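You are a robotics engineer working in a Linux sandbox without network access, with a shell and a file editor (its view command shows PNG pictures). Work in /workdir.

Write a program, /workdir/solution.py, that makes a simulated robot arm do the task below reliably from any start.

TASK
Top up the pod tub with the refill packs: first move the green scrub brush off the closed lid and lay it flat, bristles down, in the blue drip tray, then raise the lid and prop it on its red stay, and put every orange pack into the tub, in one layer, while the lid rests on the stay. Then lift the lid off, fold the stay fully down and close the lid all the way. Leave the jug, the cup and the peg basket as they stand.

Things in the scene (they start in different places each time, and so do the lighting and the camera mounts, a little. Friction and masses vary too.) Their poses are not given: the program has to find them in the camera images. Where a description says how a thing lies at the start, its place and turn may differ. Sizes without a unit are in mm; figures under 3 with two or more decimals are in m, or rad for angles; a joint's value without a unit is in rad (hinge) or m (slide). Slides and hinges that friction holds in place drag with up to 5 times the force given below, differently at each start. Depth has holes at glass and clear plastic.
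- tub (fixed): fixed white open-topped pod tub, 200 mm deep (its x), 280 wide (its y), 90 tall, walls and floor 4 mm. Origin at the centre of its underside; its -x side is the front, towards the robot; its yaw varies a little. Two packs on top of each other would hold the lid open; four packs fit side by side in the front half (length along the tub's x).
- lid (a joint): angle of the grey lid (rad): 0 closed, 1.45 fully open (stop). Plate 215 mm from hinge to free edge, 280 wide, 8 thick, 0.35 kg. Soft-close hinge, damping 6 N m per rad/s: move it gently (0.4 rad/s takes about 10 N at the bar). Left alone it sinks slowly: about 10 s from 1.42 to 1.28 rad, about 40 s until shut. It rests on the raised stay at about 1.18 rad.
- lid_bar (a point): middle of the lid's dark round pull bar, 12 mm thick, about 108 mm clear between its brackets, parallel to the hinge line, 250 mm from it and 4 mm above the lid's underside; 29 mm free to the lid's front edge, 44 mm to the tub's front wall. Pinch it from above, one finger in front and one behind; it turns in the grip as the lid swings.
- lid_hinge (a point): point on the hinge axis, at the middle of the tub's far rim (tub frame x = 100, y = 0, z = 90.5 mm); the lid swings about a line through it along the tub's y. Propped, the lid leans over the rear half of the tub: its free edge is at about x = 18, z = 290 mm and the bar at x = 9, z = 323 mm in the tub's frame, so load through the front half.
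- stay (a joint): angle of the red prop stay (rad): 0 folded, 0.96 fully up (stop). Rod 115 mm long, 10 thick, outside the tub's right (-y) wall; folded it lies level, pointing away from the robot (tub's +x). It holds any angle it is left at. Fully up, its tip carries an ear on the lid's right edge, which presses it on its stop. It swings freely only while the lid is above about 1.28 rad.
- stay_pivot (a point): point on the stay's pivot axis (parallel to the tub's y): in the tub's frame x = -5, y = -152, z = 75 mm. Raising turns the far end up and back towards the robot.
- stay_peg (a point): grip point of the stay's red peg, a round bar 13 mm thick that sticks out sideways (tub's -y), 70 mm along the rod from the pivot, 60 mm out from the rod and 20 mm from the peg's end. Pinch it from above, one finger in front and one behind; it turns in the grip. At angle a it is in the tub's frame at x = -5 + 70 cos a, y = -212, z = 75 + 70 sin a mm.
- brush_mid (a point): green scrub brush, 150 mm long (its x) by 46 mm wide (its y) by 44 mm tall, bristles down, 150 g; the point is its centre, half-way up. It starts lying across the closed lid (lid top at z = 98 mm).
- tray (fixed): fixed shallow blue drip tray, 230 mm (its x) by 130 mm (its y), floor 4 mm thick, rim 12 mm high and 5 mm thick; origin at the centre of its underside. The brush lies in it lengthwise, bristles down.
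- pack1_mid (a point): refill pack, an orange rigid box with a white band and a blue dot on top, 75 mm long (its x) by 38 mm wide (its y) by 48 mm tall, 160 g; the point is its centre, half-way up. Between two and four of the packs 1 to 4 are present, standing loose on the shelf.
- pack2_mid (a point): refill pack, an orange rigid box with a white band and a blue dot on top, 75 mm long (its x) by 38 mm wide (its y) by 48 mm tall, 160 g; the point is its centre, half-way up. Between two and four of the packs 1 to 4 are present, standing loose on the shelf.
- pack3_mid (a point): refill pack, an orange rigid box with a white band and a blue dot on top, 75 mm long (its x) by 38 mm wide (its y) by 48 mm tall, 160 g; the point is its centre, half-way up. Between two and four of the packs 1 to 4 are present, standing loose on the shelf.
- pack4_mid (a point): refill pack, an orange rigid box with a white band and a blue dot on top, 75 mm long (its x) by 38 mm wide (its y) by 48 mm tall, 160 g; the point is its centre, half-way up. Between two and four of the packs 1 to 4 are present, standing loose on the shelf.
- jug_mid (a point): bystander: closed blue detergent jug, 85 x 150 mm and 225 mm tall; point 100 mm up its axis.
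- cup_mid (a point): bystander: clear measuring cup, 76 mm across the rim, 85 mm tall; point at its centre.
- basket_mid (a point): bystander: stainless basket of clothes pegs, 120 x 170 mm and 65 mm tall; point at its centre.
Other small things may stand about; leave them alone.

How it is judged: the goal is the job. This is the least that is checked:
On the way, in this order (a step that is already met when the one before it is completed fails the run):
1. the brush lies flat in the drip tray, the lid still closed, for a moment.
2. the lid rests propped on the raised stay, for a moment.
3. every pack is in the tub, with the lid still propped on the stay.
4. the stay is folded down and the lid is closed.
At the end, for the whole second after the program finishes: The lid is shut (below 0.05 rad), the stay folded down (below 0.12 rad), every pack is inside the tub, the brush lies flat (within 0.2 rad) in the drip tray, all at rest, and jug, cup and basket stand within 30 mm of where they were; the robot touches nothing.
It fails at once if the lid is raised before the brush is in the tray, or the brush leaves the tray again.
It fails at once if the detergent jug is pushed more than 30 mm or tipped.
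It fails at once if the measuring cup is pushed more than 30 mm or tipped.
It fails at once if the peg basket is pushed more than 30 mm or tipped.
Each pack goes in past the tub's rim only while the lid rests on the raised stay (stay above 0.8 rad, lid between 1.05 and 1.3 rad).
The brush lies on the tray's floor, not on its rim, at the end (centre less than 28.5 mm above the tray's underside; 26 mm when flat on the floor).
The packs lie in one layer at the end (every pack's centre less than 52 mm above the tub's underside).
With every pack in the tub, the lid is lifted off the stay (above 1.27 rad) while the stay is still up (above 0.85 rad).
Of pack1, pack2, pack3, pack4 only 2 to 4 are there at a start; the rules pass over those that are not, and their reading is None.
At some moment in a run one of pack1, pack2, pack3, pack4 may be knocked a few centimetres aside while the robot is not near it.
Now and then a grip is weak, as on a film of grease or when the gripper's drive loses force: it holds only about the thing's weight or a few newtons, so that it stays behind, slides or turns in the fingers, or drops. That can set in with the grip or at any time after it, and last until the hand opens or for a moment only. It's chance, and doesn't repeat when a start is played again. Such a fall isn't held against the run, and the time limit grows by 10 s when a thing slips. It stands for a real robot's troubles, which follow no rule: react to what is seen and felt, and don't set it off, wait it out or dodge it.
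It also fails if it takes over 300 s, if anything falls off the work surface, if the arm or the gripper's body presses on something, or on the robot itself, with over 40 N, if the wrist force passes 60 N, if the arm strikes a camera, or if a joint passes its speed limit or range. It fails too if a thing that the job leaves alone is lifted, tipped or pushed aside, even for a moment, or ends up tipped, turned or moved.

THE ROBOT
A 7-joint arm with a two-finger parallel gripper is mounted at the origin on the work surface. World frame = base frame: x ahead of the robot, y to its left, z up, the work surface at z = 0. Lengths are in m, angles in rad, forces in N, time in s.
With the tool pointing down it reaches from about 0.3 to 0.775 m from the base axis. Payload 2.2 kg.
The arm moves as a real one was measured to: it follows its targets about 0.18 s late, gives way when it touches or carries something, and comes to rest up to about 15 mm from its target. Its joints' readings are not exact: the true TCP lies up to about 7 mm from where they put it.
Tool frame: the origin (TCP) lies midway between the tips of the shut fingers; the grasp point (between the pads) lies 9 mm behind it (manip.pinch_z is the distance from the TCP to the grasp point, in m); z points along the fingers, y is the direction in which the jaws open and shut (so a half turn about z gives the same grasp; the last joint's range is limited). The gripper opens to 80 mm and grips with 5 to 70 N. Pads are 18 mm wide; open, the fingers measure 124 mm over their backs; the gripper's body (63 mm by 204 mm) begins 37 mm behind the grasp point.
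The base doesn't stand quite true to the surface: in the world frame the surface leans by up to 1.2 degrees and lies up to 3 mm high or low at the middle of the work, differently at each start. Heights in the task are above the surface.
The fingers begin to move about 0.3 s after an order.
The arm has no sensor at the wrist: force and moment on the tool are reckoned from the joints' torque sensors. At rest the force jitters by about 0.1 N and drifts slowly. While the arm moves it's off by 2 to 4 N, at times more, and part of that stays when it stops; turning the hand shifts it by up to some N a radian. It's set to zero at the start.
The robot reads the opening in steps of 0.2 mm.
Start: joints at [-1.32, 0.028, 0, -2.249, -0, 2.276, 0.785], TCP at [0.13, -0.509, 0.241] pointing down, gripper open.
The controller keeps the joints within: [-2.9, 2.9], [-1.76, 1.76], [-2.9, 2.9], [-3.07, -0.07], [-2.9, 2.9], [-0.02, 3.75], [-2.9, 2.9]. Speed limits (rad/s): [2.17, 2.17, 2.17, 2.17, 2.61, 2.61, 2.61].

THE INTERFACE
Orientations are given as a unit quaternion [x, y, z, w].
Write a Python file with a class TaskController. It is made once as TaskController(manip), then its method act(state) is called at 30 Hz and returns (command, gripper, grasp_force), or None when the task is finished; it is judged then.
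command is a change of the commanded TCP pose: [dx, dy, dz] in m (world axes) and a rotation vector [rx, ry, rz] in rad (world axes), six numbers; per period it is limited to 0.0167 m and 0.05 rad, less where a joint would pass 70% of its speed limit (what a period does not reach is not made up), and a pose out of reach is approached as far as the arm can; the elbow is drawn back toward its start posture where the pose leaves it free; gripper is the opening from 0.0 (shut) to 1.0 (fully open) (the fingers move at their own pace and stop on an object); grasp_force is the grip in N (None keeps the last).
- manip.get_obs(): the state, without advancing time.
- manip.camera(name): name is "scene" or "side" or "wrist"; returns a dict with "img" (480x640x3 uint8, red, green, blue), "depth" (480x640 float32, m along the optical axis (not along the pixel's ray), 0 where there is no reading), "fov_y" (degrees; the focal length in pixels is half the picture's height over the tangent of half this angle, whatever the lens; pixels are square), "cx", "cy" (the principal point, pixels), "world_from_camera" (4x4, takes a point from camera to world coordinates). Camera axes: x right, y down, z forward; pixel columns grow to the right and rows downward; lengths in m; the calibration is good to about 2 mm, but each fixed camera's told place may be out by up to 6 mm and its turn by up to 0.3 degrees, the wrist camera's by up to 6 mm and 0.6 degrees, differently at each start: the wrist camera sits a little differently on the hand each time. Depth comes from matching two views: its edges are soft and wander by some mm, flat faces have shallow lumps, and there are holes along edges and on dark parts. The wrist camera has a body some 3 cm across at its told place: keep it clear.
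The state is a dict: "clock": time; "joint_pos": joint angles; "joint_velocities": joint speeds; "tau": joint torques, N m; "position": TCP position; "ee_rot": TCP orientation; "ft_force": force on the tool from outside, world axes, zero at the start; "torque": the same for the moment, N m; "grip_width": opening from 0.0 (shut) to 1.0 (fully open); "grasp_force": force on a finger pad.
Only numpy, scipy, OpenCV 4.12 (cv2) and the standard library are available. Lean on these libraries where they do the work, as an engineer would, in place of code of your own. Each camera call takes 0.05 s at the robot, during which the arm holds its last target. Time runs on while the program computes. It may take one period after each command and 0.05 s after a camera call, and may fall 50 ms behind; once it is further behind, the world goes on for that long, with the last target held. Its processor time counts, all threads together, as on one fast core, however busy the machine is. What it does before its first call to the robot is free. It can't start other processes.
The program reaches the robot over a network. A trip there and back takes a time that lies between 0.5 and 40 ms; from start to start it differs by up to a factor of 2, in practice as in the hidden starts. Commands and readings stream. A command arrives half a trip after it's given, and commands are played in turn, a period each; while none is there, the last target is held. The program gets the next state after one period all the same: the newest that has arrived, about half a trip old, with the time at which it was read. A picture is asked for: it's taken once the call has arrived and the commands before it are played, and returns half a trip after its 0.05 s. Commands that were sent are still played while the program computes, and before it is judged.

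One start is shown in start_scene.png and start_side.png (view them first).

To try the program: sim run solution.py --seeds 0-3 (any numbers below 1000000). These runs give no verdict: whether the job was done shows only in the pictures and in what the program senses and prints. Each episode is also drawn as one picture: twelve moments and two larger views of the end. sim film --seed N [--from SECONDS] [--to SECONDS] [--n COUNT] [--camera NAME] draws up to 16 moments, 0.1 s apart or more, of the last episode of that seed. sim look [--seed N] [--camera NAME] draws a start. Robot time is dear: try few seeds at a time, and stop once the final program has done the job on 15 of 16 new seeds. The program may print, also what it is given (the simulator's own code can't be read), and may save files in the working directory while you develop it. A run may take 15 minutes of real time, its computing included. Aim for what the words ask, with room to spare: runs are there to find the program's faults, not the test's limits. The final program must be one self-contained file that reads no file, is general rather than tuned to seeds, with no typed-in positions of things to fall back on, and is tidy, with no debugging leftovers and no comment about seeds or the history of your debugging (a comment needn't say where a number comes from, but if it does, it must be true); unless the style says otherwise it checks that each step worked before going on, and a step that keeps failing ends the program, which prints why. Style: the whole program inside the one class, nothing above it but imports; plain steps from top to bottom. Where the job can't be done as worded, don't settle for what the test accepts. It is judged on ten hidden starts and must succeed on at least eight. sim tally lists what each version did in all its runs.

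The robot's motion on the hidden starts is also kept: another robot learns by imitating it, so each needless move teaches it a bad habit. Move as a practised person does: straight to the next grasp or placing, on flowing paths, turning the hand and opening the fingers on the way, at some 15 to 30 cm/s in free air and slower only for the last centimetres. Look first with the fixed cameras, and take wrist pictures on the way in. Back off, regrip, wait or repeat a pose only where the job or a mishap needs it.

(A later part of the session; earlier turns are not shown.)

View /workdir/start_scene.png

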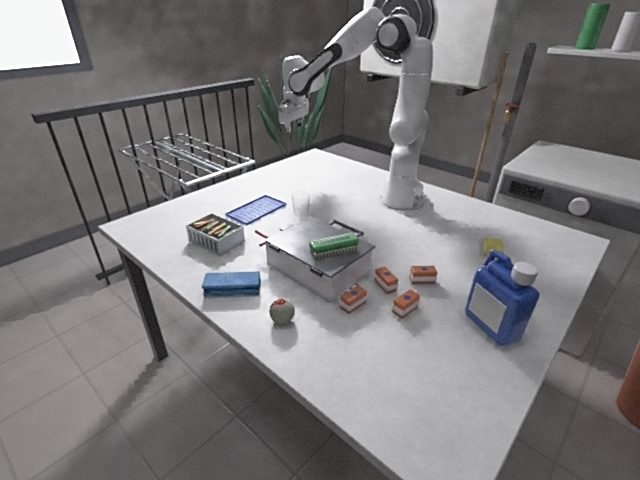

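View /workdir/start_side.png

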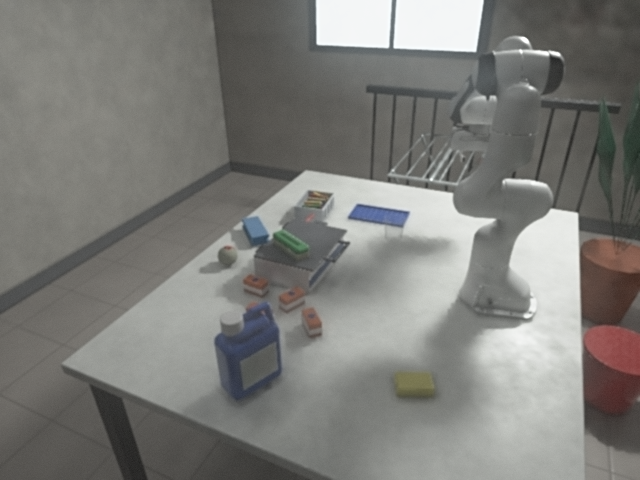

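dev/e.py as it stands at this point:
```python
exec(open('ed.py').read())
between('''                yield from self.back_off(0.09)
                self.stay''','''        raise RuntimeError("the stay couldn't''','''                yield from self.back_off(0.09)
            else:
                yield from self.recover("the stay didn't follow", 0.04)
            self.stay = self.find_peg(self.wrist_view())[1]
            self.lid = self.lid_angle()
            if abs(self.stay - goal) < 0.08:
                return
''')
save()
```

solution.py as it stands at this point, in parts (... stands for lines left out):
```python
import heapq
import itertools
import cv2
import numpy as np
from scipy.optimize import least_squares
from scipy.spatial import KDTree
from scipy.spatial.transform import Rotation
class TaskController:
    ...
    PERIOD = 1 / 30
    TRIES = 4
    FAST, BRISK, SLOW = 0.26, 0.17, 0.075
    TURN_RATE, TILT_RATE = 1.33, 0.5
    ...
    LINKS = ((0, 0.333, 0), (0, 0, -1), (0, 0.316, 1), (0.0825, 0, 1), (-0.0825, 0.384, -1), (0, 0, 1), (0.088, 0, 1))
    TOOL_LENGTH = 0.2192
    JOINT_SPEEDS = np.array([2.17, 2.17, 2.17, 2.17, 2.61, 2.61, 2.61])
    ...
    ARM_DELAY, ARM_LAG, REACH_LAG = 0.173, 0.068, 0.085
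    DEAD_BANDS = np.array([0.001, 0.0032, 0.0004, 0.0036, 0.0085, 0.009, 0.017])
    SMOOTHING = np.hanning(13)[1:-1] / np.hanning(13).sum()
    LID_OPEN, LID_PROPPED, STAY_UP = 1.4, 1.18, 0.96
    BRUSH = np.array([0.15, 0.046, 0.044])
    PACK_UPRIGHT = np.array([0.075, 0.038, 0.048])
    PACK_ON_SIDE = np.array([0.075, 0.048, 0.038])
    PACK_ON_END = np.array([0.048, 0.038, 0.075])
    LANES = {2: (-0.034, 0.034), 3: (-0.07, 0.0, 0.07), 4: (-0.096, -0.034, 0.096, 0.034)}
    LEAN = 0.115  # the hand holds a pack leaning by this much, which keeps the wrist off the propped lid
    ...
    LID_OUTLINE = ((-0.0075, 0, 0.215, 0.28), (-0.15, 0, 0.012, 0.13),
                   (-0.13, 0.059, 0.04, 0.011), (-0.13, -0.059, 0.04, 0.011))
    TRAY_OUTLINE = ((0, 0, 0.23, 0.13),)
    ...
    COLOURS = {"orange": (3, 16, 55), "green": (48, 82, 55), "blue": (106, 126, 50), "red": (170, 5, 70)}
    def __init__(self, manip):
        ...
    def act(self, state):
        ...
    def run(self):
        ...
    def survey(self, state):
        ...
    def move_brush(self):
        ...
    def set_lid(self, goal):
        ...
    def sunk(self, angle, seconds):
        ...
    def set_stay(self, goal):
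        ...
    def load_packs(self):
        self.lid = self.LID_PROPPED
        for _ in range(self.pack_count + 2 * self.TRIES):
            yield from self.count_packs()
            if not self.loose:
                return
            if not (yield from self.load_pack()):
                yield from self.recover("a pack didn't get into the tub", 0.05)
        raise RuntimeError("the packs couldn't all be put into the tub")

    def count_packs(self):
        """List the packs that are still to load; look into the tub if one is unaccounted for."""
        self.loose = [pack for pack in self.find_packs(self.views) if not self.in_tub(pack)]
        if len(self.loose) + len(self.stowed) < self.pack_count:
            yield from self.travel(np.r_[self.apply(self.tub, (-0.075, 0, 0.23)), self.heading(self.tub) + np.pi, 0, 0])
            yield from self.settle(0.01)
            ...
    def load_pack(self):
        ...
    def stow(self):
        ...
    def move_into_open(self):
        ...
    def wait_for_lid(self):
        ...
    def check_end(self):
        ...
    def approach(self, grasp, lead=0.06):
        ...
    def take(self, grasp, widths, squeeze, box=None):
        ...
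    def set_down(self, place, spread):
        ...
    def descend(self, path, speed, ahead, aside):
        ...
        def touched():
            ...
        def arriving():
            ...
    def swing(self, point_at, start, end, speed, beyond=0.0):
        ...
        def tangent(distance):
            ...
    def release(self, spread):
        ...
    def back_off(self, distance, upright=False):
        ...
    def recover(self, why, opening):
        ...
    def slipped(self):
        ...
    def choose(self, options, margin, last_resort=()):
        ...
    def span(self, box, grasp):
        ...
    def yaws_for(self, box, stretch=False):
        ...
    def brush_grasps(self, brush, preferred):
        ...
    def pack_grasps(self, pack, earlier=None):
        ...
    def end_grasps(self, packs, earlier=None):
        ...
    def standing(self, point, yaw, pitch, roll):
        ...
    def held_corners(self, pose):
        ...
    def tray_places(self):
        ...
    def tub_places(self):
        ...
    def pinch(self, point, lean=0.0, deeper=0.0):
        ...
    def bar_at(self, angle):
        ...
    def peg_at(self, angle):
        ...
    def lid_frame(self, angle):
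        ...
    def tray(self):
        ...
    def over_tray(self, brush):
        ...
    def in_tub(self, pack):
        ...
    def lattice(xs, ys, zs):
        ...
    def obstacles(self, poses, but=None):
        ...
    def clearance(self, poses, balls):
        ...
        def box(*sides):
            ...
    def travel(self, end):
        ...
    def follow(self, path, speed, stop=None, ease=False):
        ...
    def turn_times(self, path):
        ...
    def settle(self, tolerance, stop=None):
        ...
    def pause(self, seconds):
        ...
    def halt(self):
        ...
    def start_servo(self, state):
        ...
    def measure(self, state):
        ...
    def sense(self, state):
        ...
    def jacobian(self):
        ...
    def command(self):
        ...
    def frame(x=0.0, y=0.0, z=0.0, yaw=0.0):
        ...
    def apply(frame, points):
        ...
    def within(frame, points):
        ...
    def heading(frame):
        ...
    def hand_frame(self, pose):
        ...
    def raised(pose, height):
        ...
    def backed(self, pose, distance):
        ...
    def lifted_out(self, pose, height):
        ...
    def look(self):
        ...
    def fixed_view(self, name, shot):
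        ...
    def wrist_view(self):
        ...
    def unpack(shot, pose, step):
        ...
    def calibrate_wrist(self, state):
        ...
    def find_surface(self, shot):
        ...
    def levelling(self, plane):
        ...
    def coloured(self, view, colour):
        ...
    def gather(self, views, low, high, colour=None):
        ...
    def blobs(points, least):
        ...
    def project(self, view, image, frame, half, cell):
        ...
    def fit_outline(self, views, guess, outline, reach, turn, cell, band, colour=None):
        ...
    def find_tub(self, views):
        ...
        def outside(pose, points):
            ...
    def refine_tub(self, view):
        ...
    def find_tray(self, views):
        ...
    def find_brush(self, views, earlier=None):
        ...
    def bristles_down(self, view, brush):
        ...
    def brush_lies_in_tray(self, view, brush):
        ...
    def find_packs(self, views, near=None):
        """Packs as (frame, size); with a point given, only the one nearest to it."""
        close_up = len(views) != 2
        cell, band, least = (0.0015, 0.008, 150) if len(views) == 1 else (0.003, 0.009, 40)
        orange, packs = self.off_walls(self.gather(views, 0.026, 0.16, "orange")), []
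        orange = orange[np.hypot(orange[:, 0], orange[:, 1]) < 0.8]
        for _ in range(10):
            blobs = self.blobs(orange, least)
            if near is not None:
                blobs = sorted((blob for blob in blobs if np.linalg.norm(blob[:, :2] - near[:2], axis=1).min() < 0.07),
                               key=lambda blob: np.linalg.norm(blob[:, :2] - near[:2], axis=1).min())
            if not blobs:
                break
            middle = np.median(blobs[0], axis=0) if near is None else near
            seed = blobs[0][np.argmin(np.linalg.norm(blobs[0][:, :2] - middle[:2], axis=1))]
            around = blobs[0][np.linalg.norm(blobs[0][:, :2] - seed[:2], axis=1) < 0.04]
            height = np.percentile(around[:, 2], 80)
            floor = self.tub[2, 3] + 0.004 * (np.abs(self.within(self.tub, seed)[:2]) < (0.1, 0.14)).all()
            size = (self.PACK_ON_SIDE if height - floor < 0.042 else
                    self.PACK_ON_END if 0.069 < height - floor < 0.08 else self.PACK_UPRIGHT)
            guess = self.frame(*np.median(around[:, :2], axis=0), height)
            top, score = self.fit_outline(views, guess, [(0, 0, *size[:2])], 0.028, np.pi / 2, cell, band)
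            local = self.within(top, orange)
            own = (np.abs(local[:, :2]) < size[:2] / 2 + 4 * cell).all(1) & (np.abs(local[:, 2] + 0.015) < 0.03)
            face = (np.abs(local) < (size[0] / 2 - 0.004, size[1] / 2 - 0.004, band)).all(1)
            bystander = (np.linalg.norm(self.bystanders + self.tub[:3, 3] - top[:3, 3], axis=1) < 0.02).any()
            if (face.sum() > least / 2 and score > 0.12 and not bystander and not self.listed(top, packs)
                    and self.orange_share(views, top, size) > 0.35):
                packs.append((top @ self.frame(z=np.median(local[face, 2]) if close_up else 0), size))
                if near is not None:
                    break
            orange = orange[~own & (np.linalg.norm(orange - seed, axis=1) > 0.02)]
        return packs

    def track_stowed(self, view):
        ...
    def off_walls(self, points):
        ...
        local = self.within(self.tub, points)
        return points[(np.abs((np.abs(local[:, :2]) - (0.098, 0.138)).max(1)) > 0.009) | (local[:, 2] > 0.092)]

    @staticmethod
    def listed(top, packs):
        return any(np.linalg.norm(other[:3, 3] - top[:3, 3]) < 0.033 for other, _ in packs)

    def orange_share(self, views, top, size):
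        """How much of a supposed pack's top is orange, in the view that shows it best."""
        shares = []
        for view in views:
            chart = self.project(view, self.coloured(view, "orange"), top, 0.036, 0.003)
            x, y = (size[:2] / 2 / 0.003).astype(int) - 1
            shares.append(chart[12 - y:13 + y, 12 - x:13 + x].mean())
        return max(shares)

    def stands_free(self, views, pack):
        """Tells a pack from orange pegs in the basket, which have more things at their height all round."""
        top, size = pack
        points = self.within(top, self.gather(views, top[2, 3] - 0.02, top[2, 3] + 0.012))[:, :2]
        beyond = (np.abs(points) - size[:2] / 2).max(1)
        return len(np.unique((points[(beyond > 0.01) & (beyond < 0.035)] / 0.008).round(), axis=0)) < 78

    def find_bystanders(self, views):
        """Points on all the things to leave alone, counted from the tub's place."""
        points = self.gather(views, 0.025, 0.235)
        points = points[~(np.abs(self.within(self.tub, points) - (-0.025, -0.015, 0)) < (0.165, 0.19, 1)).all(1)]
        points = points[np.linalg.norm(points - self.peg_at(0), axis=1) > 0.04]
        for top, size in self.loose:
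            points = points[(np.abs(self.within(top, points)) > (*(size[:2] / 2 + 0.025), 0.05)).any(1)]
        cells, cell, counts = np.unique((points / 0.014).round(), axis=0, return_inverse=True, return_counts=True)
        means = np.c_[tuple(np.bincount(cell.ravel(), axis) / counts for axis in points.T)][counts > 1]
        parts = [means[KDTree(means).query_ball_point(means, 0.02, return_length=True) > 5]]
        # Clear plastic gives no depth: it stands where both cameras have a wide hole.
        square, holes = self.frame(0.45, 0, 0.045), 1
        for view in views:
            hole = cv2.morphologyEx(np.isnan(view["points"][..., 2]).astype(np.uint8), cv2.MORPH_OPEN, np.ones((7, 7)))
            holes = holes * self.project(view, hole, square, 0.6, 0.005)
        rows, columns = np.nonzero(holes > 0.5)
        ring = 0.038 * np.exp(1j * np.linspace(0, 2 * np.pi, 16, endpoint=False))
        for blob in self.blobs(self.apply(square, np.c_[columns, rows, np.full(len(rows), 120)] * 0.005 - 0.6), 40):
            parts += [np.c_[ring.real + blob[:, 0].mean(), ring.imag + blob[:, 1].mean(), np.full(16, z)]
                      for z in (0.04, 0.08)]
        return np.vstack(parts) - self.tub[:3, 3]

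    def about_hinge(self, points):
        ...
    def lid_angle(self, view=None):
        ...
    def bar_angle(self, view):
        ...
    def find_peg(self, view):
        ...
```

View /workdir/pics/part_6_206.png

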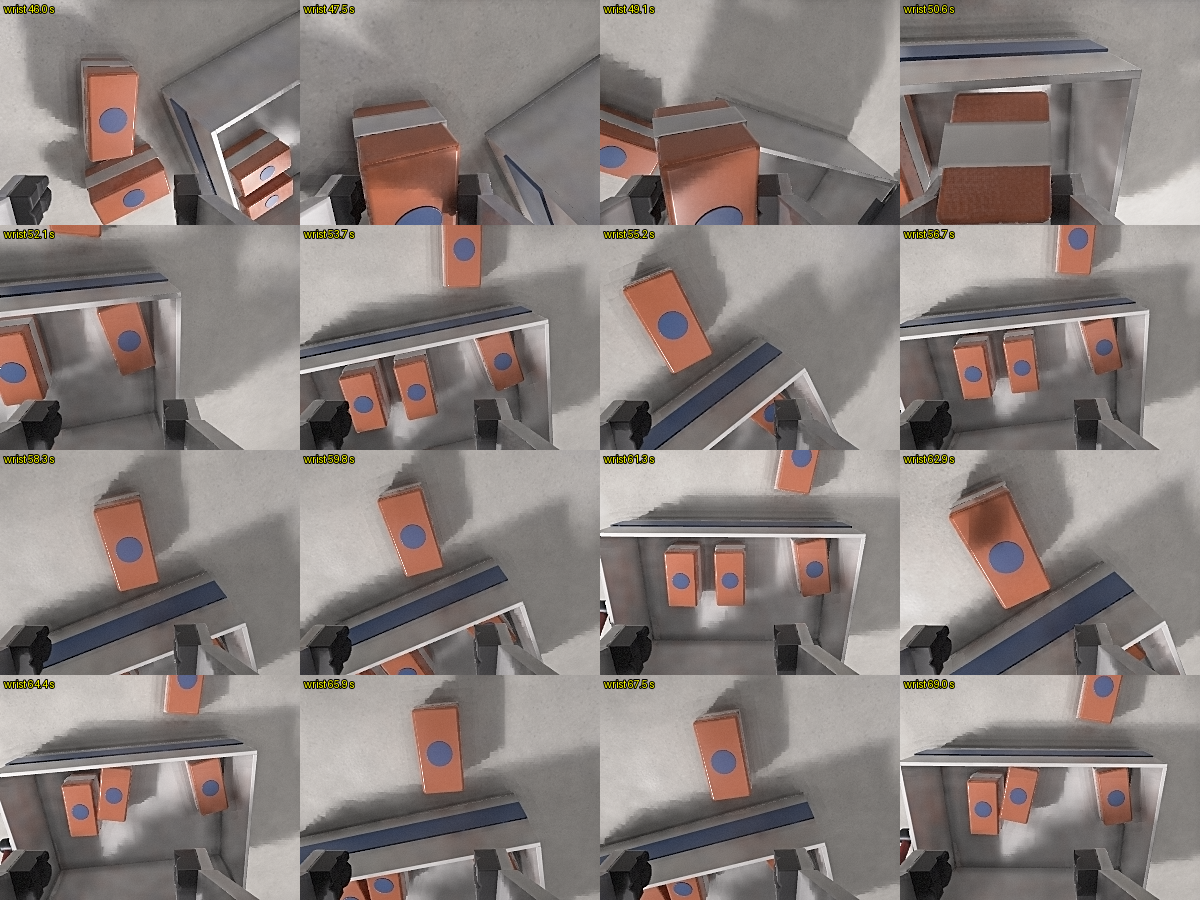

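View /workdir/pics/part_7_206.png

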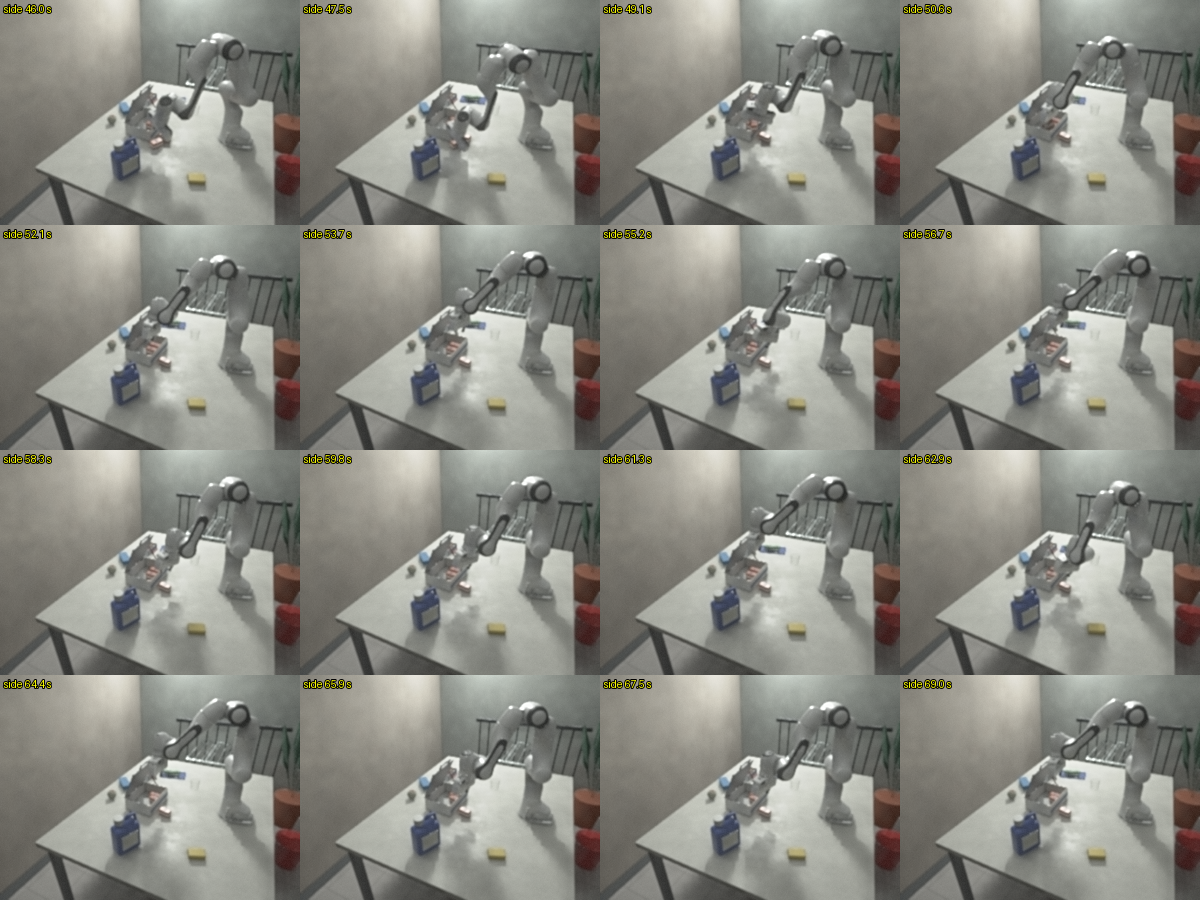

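```bash
cd /workdir/dev; cat cap.py t3.py; ls ../data | head -50 | xargs
```

```text
import numpy as np, pickle, os, time
class TaskController:
    def __init__(s, manip):
        s.m=manip
        print([a for a in dir(manip) if not a.startswith('_')], manip.pinch_z)
    def act(s, st):
        d={n:s.m.camera(n) for n in ('scene','side','wrist')}
        d['st']=st
        k=len([f for f in os.listdir('/workdir/data') if f.startswith('cap')])
        pickle.dump(d,open('/workdir/data/cap%d_%d.pkl'%(k,int(d['scene']['img'].sum())%1000),'wb'))
        print(st)
        for n in ('scene','side','wrist'):
            print(n,{k:v for k,v in d[n].items() if k not in('img','depth')})
        return None
import sys; sys.path.insert(0,'..')
from u import *
from solution import TaskController as TC
import time
np.set_printoptions(precision=3,suppress=True,linewidth=200)
class M:
    pinch_z=.0088
    def __init__(s,d): s.d=d
    def camera(s,n): return s.d[n]
def mk(k):
    d=load(k); p=TC(M(d)); p.survey(d['st']); return p
if __name__=='__main__':
  ims=[]
  for k in range(36):
    t=time.time(); p=mk(k); t1=time.time(); p.look(); t2=time.time(); p.find_packs(p.views); t3=time.time()
    tub=p.tub; br=p.find_brush(p.views); tray=p.tray()
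    print(k,'%.2f %.3f %.3f'%(t1-t,t2-t1,t3-t2),'tub',np.round([*tub[:2,3],p.heading(tub)],3),(p.tub_seen['scene']-p.tub_seen['side']),'tray',np.round(p.within(tub,tray[:3,3])[:2]*1000),'%.2f'%(p.heading(tray)),'br %.3f'%(br[2,3]),'lid %.3f'%p.lid_angle(),len(p.bystanders))
    print('    ',[(np.round(p.within(tub,a[:3,3])*1000).astype(int).tolist(),round(np.degrees(p.heading(a)-p.heading(tub))),float(s[1]),round(float(p.orange_share(p.views,a,s)),2)) for a,s in p.loose])
    d=p.manip.d
    for n,v in zip(('scene','side'),p.views): d[n]['world_from_camera']=v['pose']
    im,z=top([d['scene'],d['side']],res=.0033,x=(0.15,.85),y=(-.62,.7)); im=np.ascontiguousarray(im)
    px=lambda c:np.c_[(.7-c[:,1])/.0033,(.85-c[:,0])/.0033].round().astype(np.int32)
    for F,s in [(tub,(.2,.28)),(tray,(.23,.13)),(br,(.15,.046))]+p.loose:
        c=p.apply(F,np.array([[1,1,0],[1,-1,0],[-1,-1,0],[-1,1,0]])*[s[0]/2,s[1]/2,0])
        cv2.polylines(im,[px(c)],True,(0,255,255))
    for q in px(p.bystanders+tub[:3,3]): cv2.circle(im,tuple(map(int,q)),1,(0,0,255),-1)
    ims.append(im)
  cv2.imwrite('t.png',np.vstack([np.hstack(ims[i:i+4]) for i in range(0,36,4)]))
cap0_667.pkl cap10_668.pkl cap11_99.pkl cap12_984.pkl cap13_970.pkl cap14_644.pkl cap15_194.pkl cap16_447.pkl cap17_190.pkl cap18_160.pkl cap19_117.pkl cap1_632.pkl cap20_211.pkl cap21_242.pkl cap22_170.pkl cap23_480.pkl cap24_289.pkl cap25_406.pkl cap26_282.pkl cap27_104.pkl cap28_723.pkl cap29_195.pkl cap2_588.pkl cap30_368.pkl cap31_752.pkl cap32_321.pkl cap33_264.pkl cap34_794.pkl cap35_139.pkl cap3_13.pkl cap4_323.pkl cap5_356.pkl cap6_898.pkl cap7_153.pkl cap8_925.pkl cap9_409.pkl ex5791.pkl run_5660_-881.pkl run_5728_628.pkl run_5836_-267.pkl run_5896_-589.pkl run_5981_722.pkl run_6032_-619.pkl run_6039_519.pkl run_6082_483.pkl run_6091_678.pkl run_6165_366.pkl
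```

```bash
cd /workdir; grep -v print dev/cap.py | grep -v "for n in ('scene','side','wrist'):" > dev/cap2.py; sim run dev/cap2.py --seeds 206 | tail -2; sim run dev/cap2.py --seeds 300-322 | tail -1; cd dev; ls ../data/cap* | wc -l; grep -A3 'def load' u.py
cat > t10.py <<'E'
from t3 import *
for k in map(int,sys.argv[1:]):
    p=mk(k); b=p.bystanders; p.bystanders=np.zeros((0,3)); allp=p.find_packs(p.views); out=[]
    for top,size in allp:
        points = p.within(top, p.gather(p.views, top[2, 3] - 0.02, top[2, 3] + 0.012))[:, :2]
        beyond = (np.abs(points) - size[:2] / 2).max(1)
        n=len(np.unique((points[(beyond > 0.01) & (beyond < 0.035)] / 0.008).round(), axis=0))
        out.append('%s n%d%s o%.2f b%.0f'%(np.round(p.within(p.tub,top[:3,3])*1e3).astype(int),n,'!!' if n>=78 else '',p.orange_share(p.views,top,size),1e3*np.linalg.norm(b+p.tub[:3,3]-top[:3,3],axis=1).min()))
    print(k,p.pack_count,*out)
E
OMP_NUM_THREADS=1 python3 t10.py $(seq 0 59)
```

```text
  peaks (forces smoothed over 0.04 s; joint_speed as a share of its limit): {'wrist_N': 0.08, 'joint_speed': 0.0}
1 run
23 run
60
def load(k): return pickle.load(open(glob.glob('/workdir/data/cap%d_*'%k)[0],'rb'))
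def cloud(c):
    f=240/np.tan(np.radians(c['fov_y'])/2); v,u=np.mgrid[:480,:640]; d=c['depth']
    P=np.stack([(u-c['cx'])/f*d,(v-c['cy'])/f*d,d],-1); T=c['world_from_camera']
0 3 [-181  321   47] n19 o0.90 b115 [-322  275   47] n15 o0.88 b198 [-162  225   48] n17 o0.91 b211
1 2 [-121  205   49] n24 o0.88 b205 [ 31 239  47] n18 o0.85 b184
2 3 [-64 276  48] n21 o0.86 b230 [-273  242   48] n16 o0.84 b238 [-79 414  48] n15 o0.83 b104
3 2 [-112  401   46] n16 o0.81 b119 [-173  211   45] n14 o0.85 b296 [  98 -451   57] n139!! o0.84 b6
4 2 [-237  266   47] n25 o0.93 b261 [ -4 306  48] n28 o0.84 b221
5 4 [ 48 204  47] n46 o0.85 b221 [-182  256   46] n42 o0.84 b157 [-60 206  47] n38 o0.85 b222 [-78 315  49] n11 o0.80 b114
6 4 [-175  315   47] n14 o0.81 b172 [  5 299  46] n22 o0.80 b260 [-122  192   49] n20 o0.71 b300 [-64 420  47] n22 o0.82 b125 [ 117 -454   55] n106!! o0.65 b8 [ 151 -369   56] n165!! o0.44 b7
7 3 [-129  341   47] n31 o0.82 b86 [-137  204   47] n26 o0.82 b214 [-259  198   47] n34 o0.86 b210
8 2 [-89 237  47] n15 o0.87 b306 [-244  497   48] n23 o0.82 b151
9 2 [ 14 239  45] n22 o0.86 b160 [-122  237   46] n11 o0.85 b189
10 2 [-53 377  49] n22 o0.72 b197 [-238  387   47] n14 o0.68 b202
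11 4 [-120  413   49] n23 o0.83 b61 [-94 297  48] n16 o0.88 b169 [-224  296   49] n17 o0.88 b215 [ 26 233  45] n27 o0.91 b222
12 4 [-161  534   48] n27 o0.83 b63 [-151  412   49] n6 o0.83 b185 [ -4 407  48] n21 o0.81 b220 [-110  233   48] n25 o0.94 b316
13 4 [-114  207   49] n29 o0.88 b204 [-106  320   48] n24 o0.81 b92 [-208  302   47] n27 o0.84 b135 [-227  165   50] n26 o0.84 b268 [ 172 -469   58] n135!! o0.78 b6 [ 152 -398   59] n163!! o0.40 b6
14 4 [-229  348   46] n27 o0.85 b210 [ 24 282  45] n24 o0.90 b201 [-138  285   48] n28 o0.83 b214 [-32 407  48] n25 o0.81 b74
15 4 [-258  389   48] n21 o0.79 b195 [-215  245   47] n20 o0.88 b325 [-83 223  45] n17 o0.89 b268 [-78 460  47] n18 o0.77 b113
16 4 [-93 320  49] n14 o0.81 b107 [ 33 236  50] n5 o0.82 b214 [-234  291   46] n26 o0.87 b172 [-208  167   43] n26 o0.89 b277
17 4 [-169  400   46] n32 o0.77 b96 [ 30 255  48] n11 o0.81 b236 [-146  309   47] n39 o0.81 b161 [-218  246   48] n38 o0.83 b248
18 4 [-187  399   48] n20 o0.87 b117 [-80 335  48] n18 o0.85 b198 [-172  269   46] n26 o0.94 b244 [-292  268   45] n14 o0.90 b262
19 2 [-171  320   49] n7 o0.80 b242 [-36 419  50] n27 o0.79 b175
20 3 [-159  521   47] n24 o0.81 b105 [-27 476  48] n12 o0.84 b115 [-101  351   47] n15 o0.91 b249
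21 2 [-206  288   49] n18 o0.75 b115 [-53 230  48] n16 o0.82 b150 [ 200 -352   58] n167!! o0.48 b7
22 4 [-46 356  50] n54 o0.85 b218 [-114  285   48] n34 o0.79 b283 [-228  356   46] n20 o0.82 b245 [ 22 366  48] n36 o0.81 b232
23 3 [-134  373   48] n16 o0.73 b106 [-139  206   48] n22 o0.85 b271 [-171  104   46] n31 o0.60 b371
24 3 [-52 391  47] n23 o0.84 b159 [-103  289   46] n29 o0.84 b260 [-262  342   46] n26 o0.85 b215
25 4 [-55 508  46] n31 o0.84 b113 [-68 397  48] n19 o0.82 b224 [ 34 279  47] n22 o0.87 b192 [-183  280   47] n17 o0.82 b345
26 4 [-184  361   49] n15 o0.82 b139 [-94 219  46] n29 o0.94 b245 [-65 417  47] n23 o0.84 b55 [-220  170   47] n19 o0.87 b321
27 3 [-125  303   48] n23 o0.82 b102 [  2 258  49] n21 o0.81 b178 [-177  174   48] n14 o0.77 b241
28 4 [-142  367   47] n19 o0.82 b163 [-24 297  46] n29 o0.86 b221 [-274  451   48] n17 o0.77 b120 [-166  246   45] n30 o0.85 b281
29 3 [ 36 221  47] n31 o0.82 b179 [-198  375   46] n23 o0.86 b141 [ 26 357  49] n9 o0.81 b194
30 4 [-150  449   49] n18 o0.84 b156 [-161  585   45] n23 o0.81 b64 [-72 361  47] n25 o0.76 b233 [-39 530  48] n15 o0.82 b87
31 4 [ 58 241  48] n36 o0.77 b216 [-136  277   46] n27 o0.85 b173 [-16 306  47] n41 o0.84 b148 [-267  274   46] n18 o0.85 b202 [  82 -526   63] n147!! o0.82 b5
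32 4 [-49 410  48] n43 o0.81 b166 [-141  354   47] n25 o0.76 b234 [  4 331  48] n26 o0.78 b245 [-189  529   46] n19 o0.78 b90
33 2 [-230  314   47] n23 o0.81 b76 [-219  181   46] n24 o0.87 b200
34 4 [-55 257  47] n31 o0.76 b165 [ 31 209  51] n54 o0.84 b212 [-150  347   47] n32 o0.72 b97 [-196  247   48] n34 o0.72 b207
35 4 [-217  311   46] n29 o0.91 b248 [-81 434  47] n19 o0.83 b68 [ 10 274  48] n12 o0.91 b203 [-160  216   47] n31 o0.86 b299
36 3 [ 67 213  46] n48 o0.76 b226 [-153  169   44] n41 o0.68 b85 [-56 298  48] n14 o0.76 b92
37 4 [-185  333   48] n35 o0.82 b149 [-90 325  49] n17 o0.87 b139 [ 13 296  47] n23 o0.81 b175 [-147  173   45] n23 o0.73 b292 [  12 -472   58] n132!! o0.49 b3 [  60 -402   58] n161!! o0.36 b5
38 4 [-32 286  47] n39 o0.85 b163 [-127  308   48] n25 o0.81 b122 [-199  376   47] n34 o0.69 b99 [-181  170   46] n26 o0.88 b267 [ 154 -351   55] n159!! o0.56 b7
39 4 [-39 375  47] n21 o0.83 b200 [-153  450   49] n16 o0.78 b112 [-118  309   48] n32 o0.88 b250 [-248  302   46] n19 o0.83 b259
40 4 [-97 240  48] n23 o0.82 b180 [-187  164   48] n26 o0.88 b267 [-237  263   48] n29 o0.87 b198 [ 15 281  50] n10 o0.83 b166
41 2 [-137  248   49] n13 o0.96 b253 [ 92 310  48] n20 o0.85 b186
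42 4 [-120  244   46] n13 o0.90 b183 [-242  268   48] n18 o0.89 b195 [-137  359   50] n22 o0.82 b71 [-153  135   47] n23 o0.98 b294 [  56 -472   60] n138!! o0.82 b8
43 2 [-177  313   46] n23 o0.85 b180 [-39 266  46] n22 o0.84 b181
44 2 [-35 243  46] n14 o0.78 b280 [-183  286   50] n28 o0.72 b271
45 4 [ 40 289  46] n23 o0.87 b186 [-68 332  46] n27 o0.83 b127 [-200  255   48] n27 o0.87 b256 [-64 215  45] n48 o0.89 b242 [ 108 -450   59] n145!! o0.51 b6
46 4 [-48 305  48] n18 o0.96 b141 [ 87 229  48] n15 o0.98 b177 [-132  231   47] n17 o0.91 b220 [-173  113   48] n30 o0.93 b344 [ 155 -380   57] n150!! o0.76 b3
47 2 [-202  313   46] n20 o0.88 b184 [ 59 279  48] n26 o0.87 b233 [  60 -486   62] n131!! o0.69 b4
Traceback (most recent call last):
  File "/workdir/dev/t10.py", line 3, in <module>
    p=mk(k); b=p.bystanders; p.bystanders=np.zeros((0,3)); allp=p.find_packs(p.views); out=[]
  File "/workdir/dev/t3.py", line 11, in mk
    d=load(k); p=TC(M(d)); p.survey(d['st']); return p
  File "/workdir/dev/u.py", line 2, in load
    def load(k): return pickle.load(open(glob.glob('/workdir/data/cap%d_*'%k)[0],'rb'))
                                         ~~~~~~~~~~~~~~~~~~~~~~~~~~~~~~~~~~~~^^^
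IndexError: list index out of range
```

```bash
cd /workdir/dev; cd ../data; python3 - <<'E'
import glob,os,re
fs=[f for f in glob.glob('cap*') if int(re.match(r'cap(\d+)',f)[1])>=36]
fs.sort(key=os.path.getmtime)
for i,f in enumerate(fs): os.rename(f,'tmp%d'%(36+i))
for i in range(len(fs)): os.rename('tmp%d'%(36+i),'cap%d_0.pkl'%(36+i))
E
cd ../dev; cat > t11.py <<'E'
from t3 import *
o=[]
for k in range(60):
    p=mk(k); out=[]
    for top,size in p.loose:
        out.append(tuple(int((np.abs(p.within(top,p.gather([v],.02,.06,'orange')))<(.045,.027,.05)).all(1).sum()) for v in p.views))
    org=p.gather(p.views,.02,.07,'orange')
    for top,size in p.loose: org=org[(np.abs(p.within(top,org)[:,:2])>(.055,.035)).any(1)]
    print(k,out,[(len(b),np.round(p.within(p.tub,b.mean(0))*1e3).astype(int).tolist()) for b in p.blobs(org,8) if p.within(p.tub,b.mean(0))[1]>-.2])
d=load(36); cv2.imwrite('w.png',cv2.resize(np.hstack([d['scene']['img'][200:380,280:520],d['side']['img'][200:380,240:480]])[...,::-1],None,fx=3.5,fy=3.5))
E
OMP_NUM_THREADS=1 python3 t11.py
```

View /workdir/dev/w.png

```text
0 [(176, 246), (168, 241), (171, 242)] [(21, [233, 121, 63])]
1 [(201, 232), (273, 106)] [(45, [244, 49, 57]), (14, [-2, 201, 28])]
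2 [(232, 230), (155, 189), (271, 0)] [(13, [236, 132, 63]), (11, [-11, 238, 25]), (11, [-69, 236, 26]), (8, [-91, 371, 30])]
3 [(225, 273), (80, 182)] [(23, [276, 62, 60])]
4 [(140, 234), (197, 97)] [(21, [266, 154, 60]), (9, [-61, 274, 27])]
5 [(211, 210), (180, 258), (181, 217), (220, 68)] [(18, [-66, 158, 27]), (14, [264, 62, 59]), (8, [-80, 253, 23])]
6 [(232, 228), (252, 182), (170, 212), (286, 11)] [(21, [264, 93, 62]), (11, [-108, 432, 29]), (9, [-117, 133, 26]), (8, [-86, 172, 27])]
7 [(245, 199), (180, 248), (159, 194)] [(23, [277, 28, 61]), (14, [-147, 154, 27]), (8, [-169, 358, 26])]
8 [(136, 192), (42, 269)] [(19, [250, 268, 61])]
9 [(262, 176), (192, 216)] [(30, [278, 3, 59])]
10 [(230, 186), (175, 63)] [(11, [211, 228, 61])]
11 [(234, 273), (229, 246), (214, 257), (218, 211)] [(28, [240, 95, 62]), (27, [43, 190, 27]), (14, [-85, 233, 26]), (9, [-188, 416, 24])]
12 [(227, 269), (210, 234), (218, 176), (105, 201)] [(117, [250, -178, 57]), (44, [240, -98, 52]), (34, [240, 233, 60]), (13, [-115, 186, 30])]
13 [(221, 253), (246, 263), (192, 262), (182, 258)] [(21, [258, 31, 62]), (9, [-79, 160, 30]), (9, [-227, 260, 30]), (8, [-172, 186, 28])]
14 [(165, 245), (211, 194), (162, 237), (206, 161)] [(13, [256, 116, 49]), (9, [-156, 246, 24]), (8, [16, 243, 27]), (8, [-64, 372, 27])]
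15 [(188, 188), (163, 187), (165, 179), (210, 48)] [(24, [230, 232, 63]), (13, [-67, 151, 25]), (11, [-136, 434, 26])]
16 [(215, 133), (254, 10), (183, 50), (154, 49)] [(26, [244, 108, 61])]
17 [(217, 292), (276, 199), (209, 232), (165, 264)] [(38, [249, 76, 61]), (12, [-157, 266, 26]), (11, [-226, 374, 30]), (10, [-231, 207, 28]), (8, [-179, 199, 26])]
18 [(214, 278), (249, 203), (193, 229), (166, 247)] [(35, [220, 177, 58]), (19, [-182, 209, 26]), (12, [-123, 326, 28]), (10, [-246, 368, 28]), (9, [-289, 204, 25])]
19 [(177, 228), (254, 56)] [(25, [234, 227, 61]), (14, [-80, 422, 36])]
20 [(185, 264), (251, 167), (191, 212)] [(49, [273, 223, 63]), (10, [-186, 480, 27])]
21 [(210, 274), (244, 192)] [(39, [270, 76, 59])]
22 [(240, 67), (184, 194), (144, 229), (244, 0)] [(12, [-280, 313, 27]), (9, [265, 175, 65])]
23 [(215, 250), (199, 223), (95, 142)] [(25, [242, 122, 62])]
24 [(228, 204), (183, 206), (157, 151)] [(20, [273, 176, 61]), (8, [-27, 330, 26])]
25 [(278, 168), (201, 235), (199, 182), (172, 174)] [(23, [256, 233, 62]), (13, [-162, 217, 26]), (9, [-125, 362, 27]), (9, [-77, 467, 27])]
26 [(235, 229), (205, 186), (253, 125), (180, 160)] [(29, [251, 77, 61])]
27 [(176, 245), (207, 154), (143, 160)] [(30, [255, 76, 64]), (19, [-53, 220, 28])]
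28 [(253, 266), (261, 219), (183, 315), (178, 199)] [(32, [213, 176, 59]), (13, [-42, 239, 25]), (8, [-185, 320, 28])]
29 [(238, 166), (188, 191), (283, 23)] [(26, [251, 163, 62]), (8, [-35, 345, 24])]
30 [(203, 264), (109, 288), (148, 196), (217, 89)] [(22, [281, 243, 58]), (13, [-79, 305, 26]), (10, [-97, 508, 28])]
31 [(261, 173), (158, 253), (218, 190), (152, 265)] [(16, [275, 98, 58]), (13, [11, 248, 27]), (10, [-43, 260, 24])]
32 [(220, 240), (192, 182), (181, 178), (75, 271)] [(23, [266, 233, 63]), (8, [-90, 358, 26])]
33 [(152, 250), (193, 198)] [(24, [258, 51, 61]), (10, [-266, 270, 26])]
34 [(230, 97), (253, 59), (191, 99), (171, 110)] [(8, [-95, 209, 28])]
35 [(177, 245), (180, 266), (238, 208), (169, 237)] [(28, [249, 99, 62]), (16, [-201, 248, 26])]
36 [(256, 158), (164, 94), (232, 0)] [(102, [-189, 90, 36]), (12, [276, 53, 60]), (10, [-93, 249, 26])]
37 [(199, 248), (205, 216), (256, 79), (143, 162)] [(15, [233, 77, 60])]
38 [(244, 230), (239, 194), (197, 131), (182, 92)] [(30, [242, 103, 62]), (11, [-80, 244, 28])]
39 [(254, 199), (223, 277), (216, 182), (153, 126)] [(35, [258, 188, 63])]
40 [(237, 126), (212, 139), (199, 139), (254, 33)] [(43, [255, 66, 60]), (8, [-45, 246, 24])]
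41 [(155, 210), (252, 97)] [(22, [270, 177, 62]), (8, [41, 302, 30])]
42 [(162, 262), (174, 249), (243, 139), (110, 202)] [(19, [235, 36, 62]), (14, [-144, 207, 27])]
43 [(174, 235), (187, 152)] [(21, [264, 87, 63]), (11, [-68, 220, 30]), (9, [-12, 211, 27])]
44 [(184, 172), (185, 128)] [(18, [-65, 190, 25]), (8, [250, 95, 61])]
45 [(269, 161), (251, 159), (203, 122), (219, 83)] [(17, [268, 63, 61]), (8, [-111, 284, 24])]
46 [(264, 226), (275, 193), (197, 255), (95, 221)] [(36, [275, 104, 58]), (12, [-155, 195, 25]), (9, [-96, 306, 26]), (8, [-20, 250, 30])]
47 [(175, 261), (255, 134)] [(25, [268, 65, 62]), (11, [40, 240, 25])]
48 [(249, 244), (195, 239), (165, 257)] [(28, [233, 157, 61]), (11, [-38, 308, 29]), (8, [-250, 364, 26])]
49 [(263, 272), (243, 189)] [(27, [268, 49, 59]), (12, [25, 259, 26]), (8, [66, 278, 24])]
50 [(202, 294), (269, 298), (174, 310)] [(41, [273, 29, 56])]
51 [(225, 247), (235, 238), (140, 258), (280, 26)] [(33, [268, 94, 57]), (17, [11, 275, 30]), (11, [-35, 249, 25]), (9, [84, 176, 28]), (8, [-256, 241, 30]), (8, [-118, 233, 27])]
52 [(207, 183), (242, 0), (152, 43)] [(33, [235, 101, 62]), (9, [-187, 226, 28])]
53 [(191, 220), (275, 0)] [(27, [225, 74, 61]), (8, [-255, 218, 25])]
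54 [(217, 201), (280, 61)] [(22, [256, 221, 62])]
55 [(267, 174), (128, 251), (220, 119)] [(34, [264, 53, 58])]
56 [(160, 284), (200, 143), (161, 170), (173, 24)] [(22, [228, 189, 56]), (13, [-347, 332, 30]), (11, [-118, 202, 31])]
57 [(191, 266), (118, 166), (241, 38)] [(23, [247, 91, 61]), (13, [70, 181, 26]), (9, [-22, 225, 26])]
58 [(249, 85), (272, 20), (163, 100)] [(19, [275, 5, 63])]
59 [(250, 250), (205, 235), (221, 205), (141, 186)] [(34, [228, 105, 59]), (13, [-204, 264, 26]), (12, [-157, 251, 28]), (10, [29, 208, 26]), (9, [-32, 211, 27])]
```

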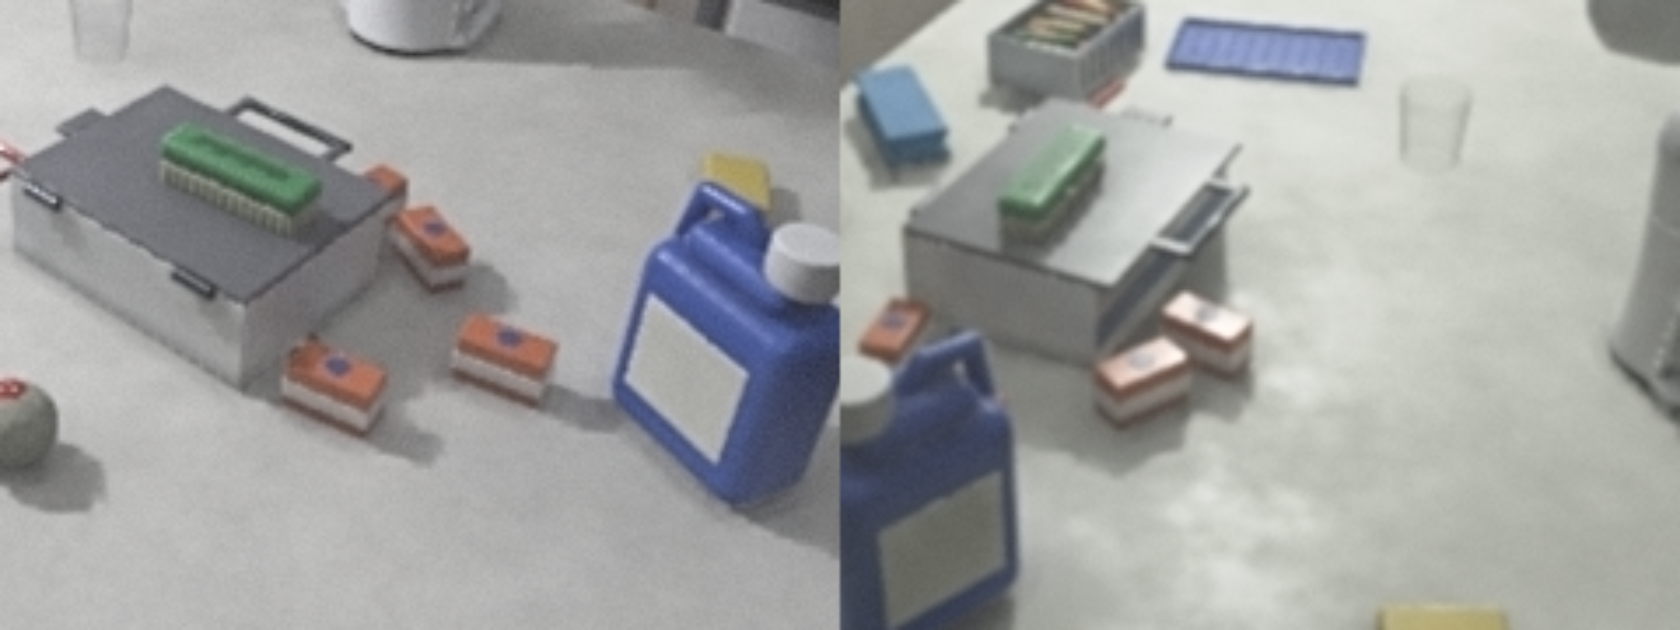

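```bash
cd /workdir/dev; cat > t12.py <<'E'
from t3 import *
p=mk(36); p.bystanders=np.zeros((0,3))
f=TC.fit_outline
def g(s,views,guess,*a):
    top,sc=f(s,views,guess,*a); sz=np.array([*a[0][0][2:],.048]); 
    org=s.gather(views,.026,.16,'orange'); loc=s.within(top,org)
    print('guess',s.within(s.tub,guess[:3,3]),'fit',s.within(s.tub,top[:3,3]),'%.2f'%s.heading(top),a[0],'score %.2f'%sc,'share %.2f'%s.orange_share(views,top,sz),'face',(np.abs(loc)<(sz[0]/2-.004,sz[1]/2-.004,.009)).all(1).sum()); return top,sc
TC.fit_outline=g
p.find_packs(p.views)
v=p.views[1]; P=p.within(p.tub,v['points']); m=(abs(P[...,0]+.175)<.03)&(abs(P[...,1]-.085)<.03)&(P[...,2]>.04)&(P[...,2]<.06); print(np.percentile(v['hsv'][m],(5,25,50,75,95),axis=0))
log,pics,tub,L,me=pickle.load(open('../data/run_6032_-619.pkl','rb'))
for t,n,v,tb in pics:
    if round(t,1)in(57.6,57.7):
        P=p.within(tb,v['points']); m=(abs(P[...,0]+.033)<.03)&(abs(P[...,1]+.032)<.015)&(P[...,2]>.04)&(P[...,2]<.06); print(np.percentile(v['hsv'][m],(5,25,50,75,95),axis=0)); p.tub=tb; p.find_packs([v])
E
python3 t12.py
```

```text
guess [0.067 0.223 0.046] fit [0.067 0.213 0.046] -1.37 [(0, 0, np.float64(0.075), np.float64(0.038))] score 0.65 share 0.76 face 232
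guess [-0.145  0.18   0.044] fit [-0.153  0.169  0.044] 0.91 [(0, 0, np.float64(0.075), np.float64(0.038))] score 0.68 share 0.68 face 104
guess [-0.051  0.304  0.048] fit [-0.056  0.298  0.048] 1.67 [(0, 0, np.float64(0.075), np.float64(0.038))] score 0.37 share 0.76 face 155
guess [-0.19   0.096  0.043] fit [-0.177  0.079  0.043] -0.34 [(0, 0, np.float64(0.075), np.float64(0.038))] score 0.42 share 0.31 face 27
[[  5.    7.5 103.5]
 [  8.   11.  167. ]
 [  9.   19.  210. ]
 [ 11.   38.  239.5]
 [ 15.   66.5 252.5]]
[[  0.     0.   205.  ]
 [  8.     9.   235.  ]
 [  9.    21.   239.  ]
 [115.    53.   247.  ]
 [147.45  71.   248.  ]]
guess [-0.011  0.099  0.052] fit [0.005 0.098 0.052] -0.02 [(0, 0, np.float64(0.075), np.float64(0.038))] score 0.81 share 0.82 face 2099
guess [-0.012 -0.013  0.052] fit [-0.03  -0.025  0.052] -0.11 [(0, 0, np.float64(0.075), np.float64(0.038))] score 0.50 share 0.39 face 1111
guess [ 0.003 -0.075  0.05 ] fit [-0.011 -0.043  0.05 ] -1.54 [(0, 0, np.float64(0.075), np.float64(0.038))] score 0.32 share 0.54 face 981
```

```bash
cd /workdir/dev && OMP_NUM_THREADS=1 python3 t10.py $(seq 0 59) > before.out; cat > t13.py <<'E'
import sys; sys.path.insert(0,'..')
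import pickle,numpy as np,glob
from solution import TaskController as T
for f in sorted(glob.glob('../data/run_*')):
  log,pics,tub,L,me=pickle.load(open(f,'rb')); p=T(None)
  for t,n,v,tb in pics:
    p.tub=tb
    if n in('approach','stow','load_pack','count_packs') and np.nanmax(v['points'][...,2])>.1:
        o=np.array([0,0,0.]); c=v['pose']; near=c[:3,3]+c[:3,2]*(c[2,3]-.048)/-c[2,2]
        r=p.find_packs([v],near)
        if r: print(f[12:-4],round(t,1),n,[(np.round(p.within(tb,a[:3,3])*1e3).astype(int).tolist(),round(float(p.heading(a)),2),float(s[2])) for a,s in r])
E
python3 t13.py > wb.out
cat > e.py <<'E'
exec(open('ed.py').read())
between('''            face = (np.abs(local) <''','''            orange = orange[~own''','''            share, rise = max(self.pack_face(view, top, size) for view in views)
            bystander = (np.linalg.norm(self.bystanders + self.tub[:3, 3] - top[:3, 3], axis=1) < 0.02).any()
            if own.sum() > least / 2 and score > 0.12 and share > 0.35 and not (bystander or self.listed(top, packs)):
                packs.append((top @ self.frame(z=rise), size))
                if near is not None:
                    break
''')
r('''        close_up = len(views) != 2
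''','')
between('''    def orange_share(''','''    def stands_free''','''    def pack_face(self, view, top, size):
        """How much of a supposed pack's top is seen to be orange or in glare, and how much higher it really lies."""
        x, y = (size[:2] / 2 / 0.003).astype(int) - 1
        orange, bright, rise = (
            self.project(view, image, top, 0.036, 0.003)[12 - y:13 + y, 12 - x:13 + x] for image in
            (self.coloured(view, "orange"), view["hsv"][..., 2] > 165, view["points"][..., 2] - np.float32(top[2, 3])))
        level = np.abs(rise) < 0.009
        return (np.maximum(orange, bright) * level).mean(), np.median(rise[level]) if level.any() else 0.0

''')
r('''        cells, cell, counts = np.unique(''','''        # A small orange thing is a pack that was too well hidden to be made out yet.
        orange = self.gather(views, 0.025, 0.055, "orange")
        points = np.vstack([np.zeros((0, 3))] + [
            blob for blob in self.blobs(points, 4) if np.ptp(blob, axis=0).max() > 0.11 or blob[:, 2].max() > 0.06
            or (np.linalg.norm(orange - blob.mean(0), axis=1) < 0.04).sum() < 0.15 * len(blob)])
        cells, cell, counts = np.unique(''')
r('''        cells, cell, counts = np.unique(''','''        _, cell, counts = np.unique(''')
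save()
E
python3 e.py; sed -i 's/p.orange_share(p.views,top,size)/max(p.pack_face(v,top,size)[0] for v in p.views)/' t10.py;  sed -i 's/p.orange_share(p.views,a,s)/0/' t3.py; OMP_NUM_THREADS=1 python3 t10.py $(seq 0 59) > after.out; python3 t13.py > wa.out
diff <(cut -d' ' -f1,2 before.out) <(cut -d' ' -f1,2 after.out); grep -E '^(8|16|22|23|34|36|40|52|58) ' after.out; grep -oE 'n[0-9]+ o[0-9.]+' after.out | sort -k2 | head -8; grep -oE 'n[0-9]+' after.out | tr -d n| sort -n | awk '$1>45' | xargs; wc -l wb.out; diff wb.out wa.out
```

```text
37c37
< 36 3
---
> 36 4
8 2 [-89 237  47] n15 o0.74 b306 [-244  497   47] n23 o0.74 b151
16 4 [-93 320  47] n17 o0.75 b107 [ 33 236  49] n7 o0.80 b214 [-234  291   49] n13 o0.81 b172 [-208  167   48] n16 o0.83 b277
22 4 [-46 356  49] n58 o0.80 b218 [-114  285   48] n36 o0.70 b283 [-228  356   46] n20 o0.69 b245 [ 22 366  48] n37 o0.72 b232
23 3 [-134  373   47] n19 o0.68 b106 [-139  206   46] n25 o0.79 b271 [-171  104   47] n29 o0.60 b371
34 4 [-55 257  46] n34 o0.84 b165 [ 31 209  50] n55 o0.85 b212 [-150  347   47] n32 o0.83 b97 [-196  247   49] n33 o0.87 b207
36 4 [ 67 213  45] n49 o0.76 b226 [-153  169   45] n41 o0.85 b204 [-56 298  47] n15 o0.73 b92 [-177   79   47] n41 o0.75 b295
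40 4 [-97 240  47] n25 o0.78 b180 [-187  164   49] n25 o0.80 b266 [-237  263   48] n29 o0.91 b198 [ 15 281  49] n11 o0.75 b166
52 3 [-176  267   46] n28 o0.78 b99 [-24 301  46] n17 o0.78 b149 [-176  129   43] n30 o0.73 b235 [ 144 -374   57] n169!! o0.48 b7
58 3 [-81 229  48] n27 o0.75 b169 [ 17 270  47] n18 o0.78 b167 [-236  168   47] n21 o0.71 b239 [  95 -551   56] n153!! o0.78 b5
n18 o0.53
n3 o0.54
n29 o0.60
n15 o0.61
n23 o0.62
n26 o0.63
n16 o0.64
n21 o0.64
47 49 49 55 58 107 125 132 134 136 139 139 145 145 150 151 153 155 157 159 161 162 163 163 165 167 169 174
95 wb.out
7c7
< 5660_-881 53.1 approach [([-155, 593, 47], -0.76, 0.048)]
---
> 5660_-881 53.1 approach [([-155, 593, 48], -0.76, 0.048)]
14c14
< 5728_628 48.6 approach [([-143, 464, 48], 1.38, 0.048)]
---
> 5728_628 48.6 approach [([-143, 464, 49], 1.38, 0.048)]
21c21
< 5836_-267 42.2 stow [([-34, -31, 50], -0.07, 0.048)]
---
> 5836_-267 42.2 stow [([-34, -31, 51], -0.07, 0.048)]
23c23
< 5836_-267 50.9 stow [([-30, 91, 50], 0.0, 0.048)]
---
> 5836_-267 50.9 stow [([-30, 91, 51], 0.0, 0.048)]
37c37
< 5896_-589 69.5 approach [([-140, 456, 47], 0.08, 0.048)]
---
> 5896_-589 69.5 approach [([-140, 456, 48], 0.08, 0.048)]
39c39
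< 5896_-589 80.1 approach [([-36, 89, 47], -0.05, 0.048)]
---
> 5896_-589 80.1 approach [([-36, 89, 48], -0.05, 0.048)]
43c43
< 5981_722 34.1 load_pack [([-47, -93, 50], 0.01, 0.048)]
---
> 5981_722 34.1 load_pack [([-47, -93, 51], 0.01, 0.048)]
52c52
< 5981_722 70.6 load_pack [([-46, 29, 50], 0.04, 0.048)]
---
> 5981_722 70.6 load_pack [([-46, 29, 51], 0.04, 0.048)]
59,60c59,60
< 6032_-619 45.8 approach [([-28, 461, 47], 0.43, 0.048)]
< 6032_-619 51.5 stow [([4, 95, 51], -0.03, 0.048)]
---
> 6032_-619 45.8 approach [([-28, 461, 48], 0.43, 0.048)]
> 6032_-619 51.5 stow [([4, 95, 52], -0.03, 0.048)]
65,66c65,66
< 6039_519 28.4 approach [([34, 239, 48], -0.85, 0.048)]
< 6039_519 34.4 load_pack [([-44, -92, 50], 0.01, 0.048)]
---
> 6039_519 28.4 approach [([34, 239, 49], -0.85, 0.048)]
> 6039_519 34.4 load_pack [([-44, -92, 51], 0.01, 0.048)]
72c72
< 6039_519 57.8 load_pack [([-42, 93, 50], 0.06, 0.048)]
---
> 6039_519 57.8 load_pack [([-42, 93, 51], 0.06, 0.048)]
75c75
< 6091_678 28.3 approach [([-53, 257, 47], 1.16, 0.048)]
---
> 6091_678 28.3 approach [([-53, 257, 48], 1.16, 0.048)]
87c87
< 6165_366 34.3 stow [([-32, -93, 51], 0.02, 0.048)]
---
> 6165_366 34.3 stow [([-32, -93, 52], 0.02, 0.048)]
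93c93
< 6165_366 60.7 stow [([-38, 30, 51], 0.01, 0.048)]
---
> 6165_366 60.7 stow [([-38, 30, 52], 0.01, 0.048)]
```

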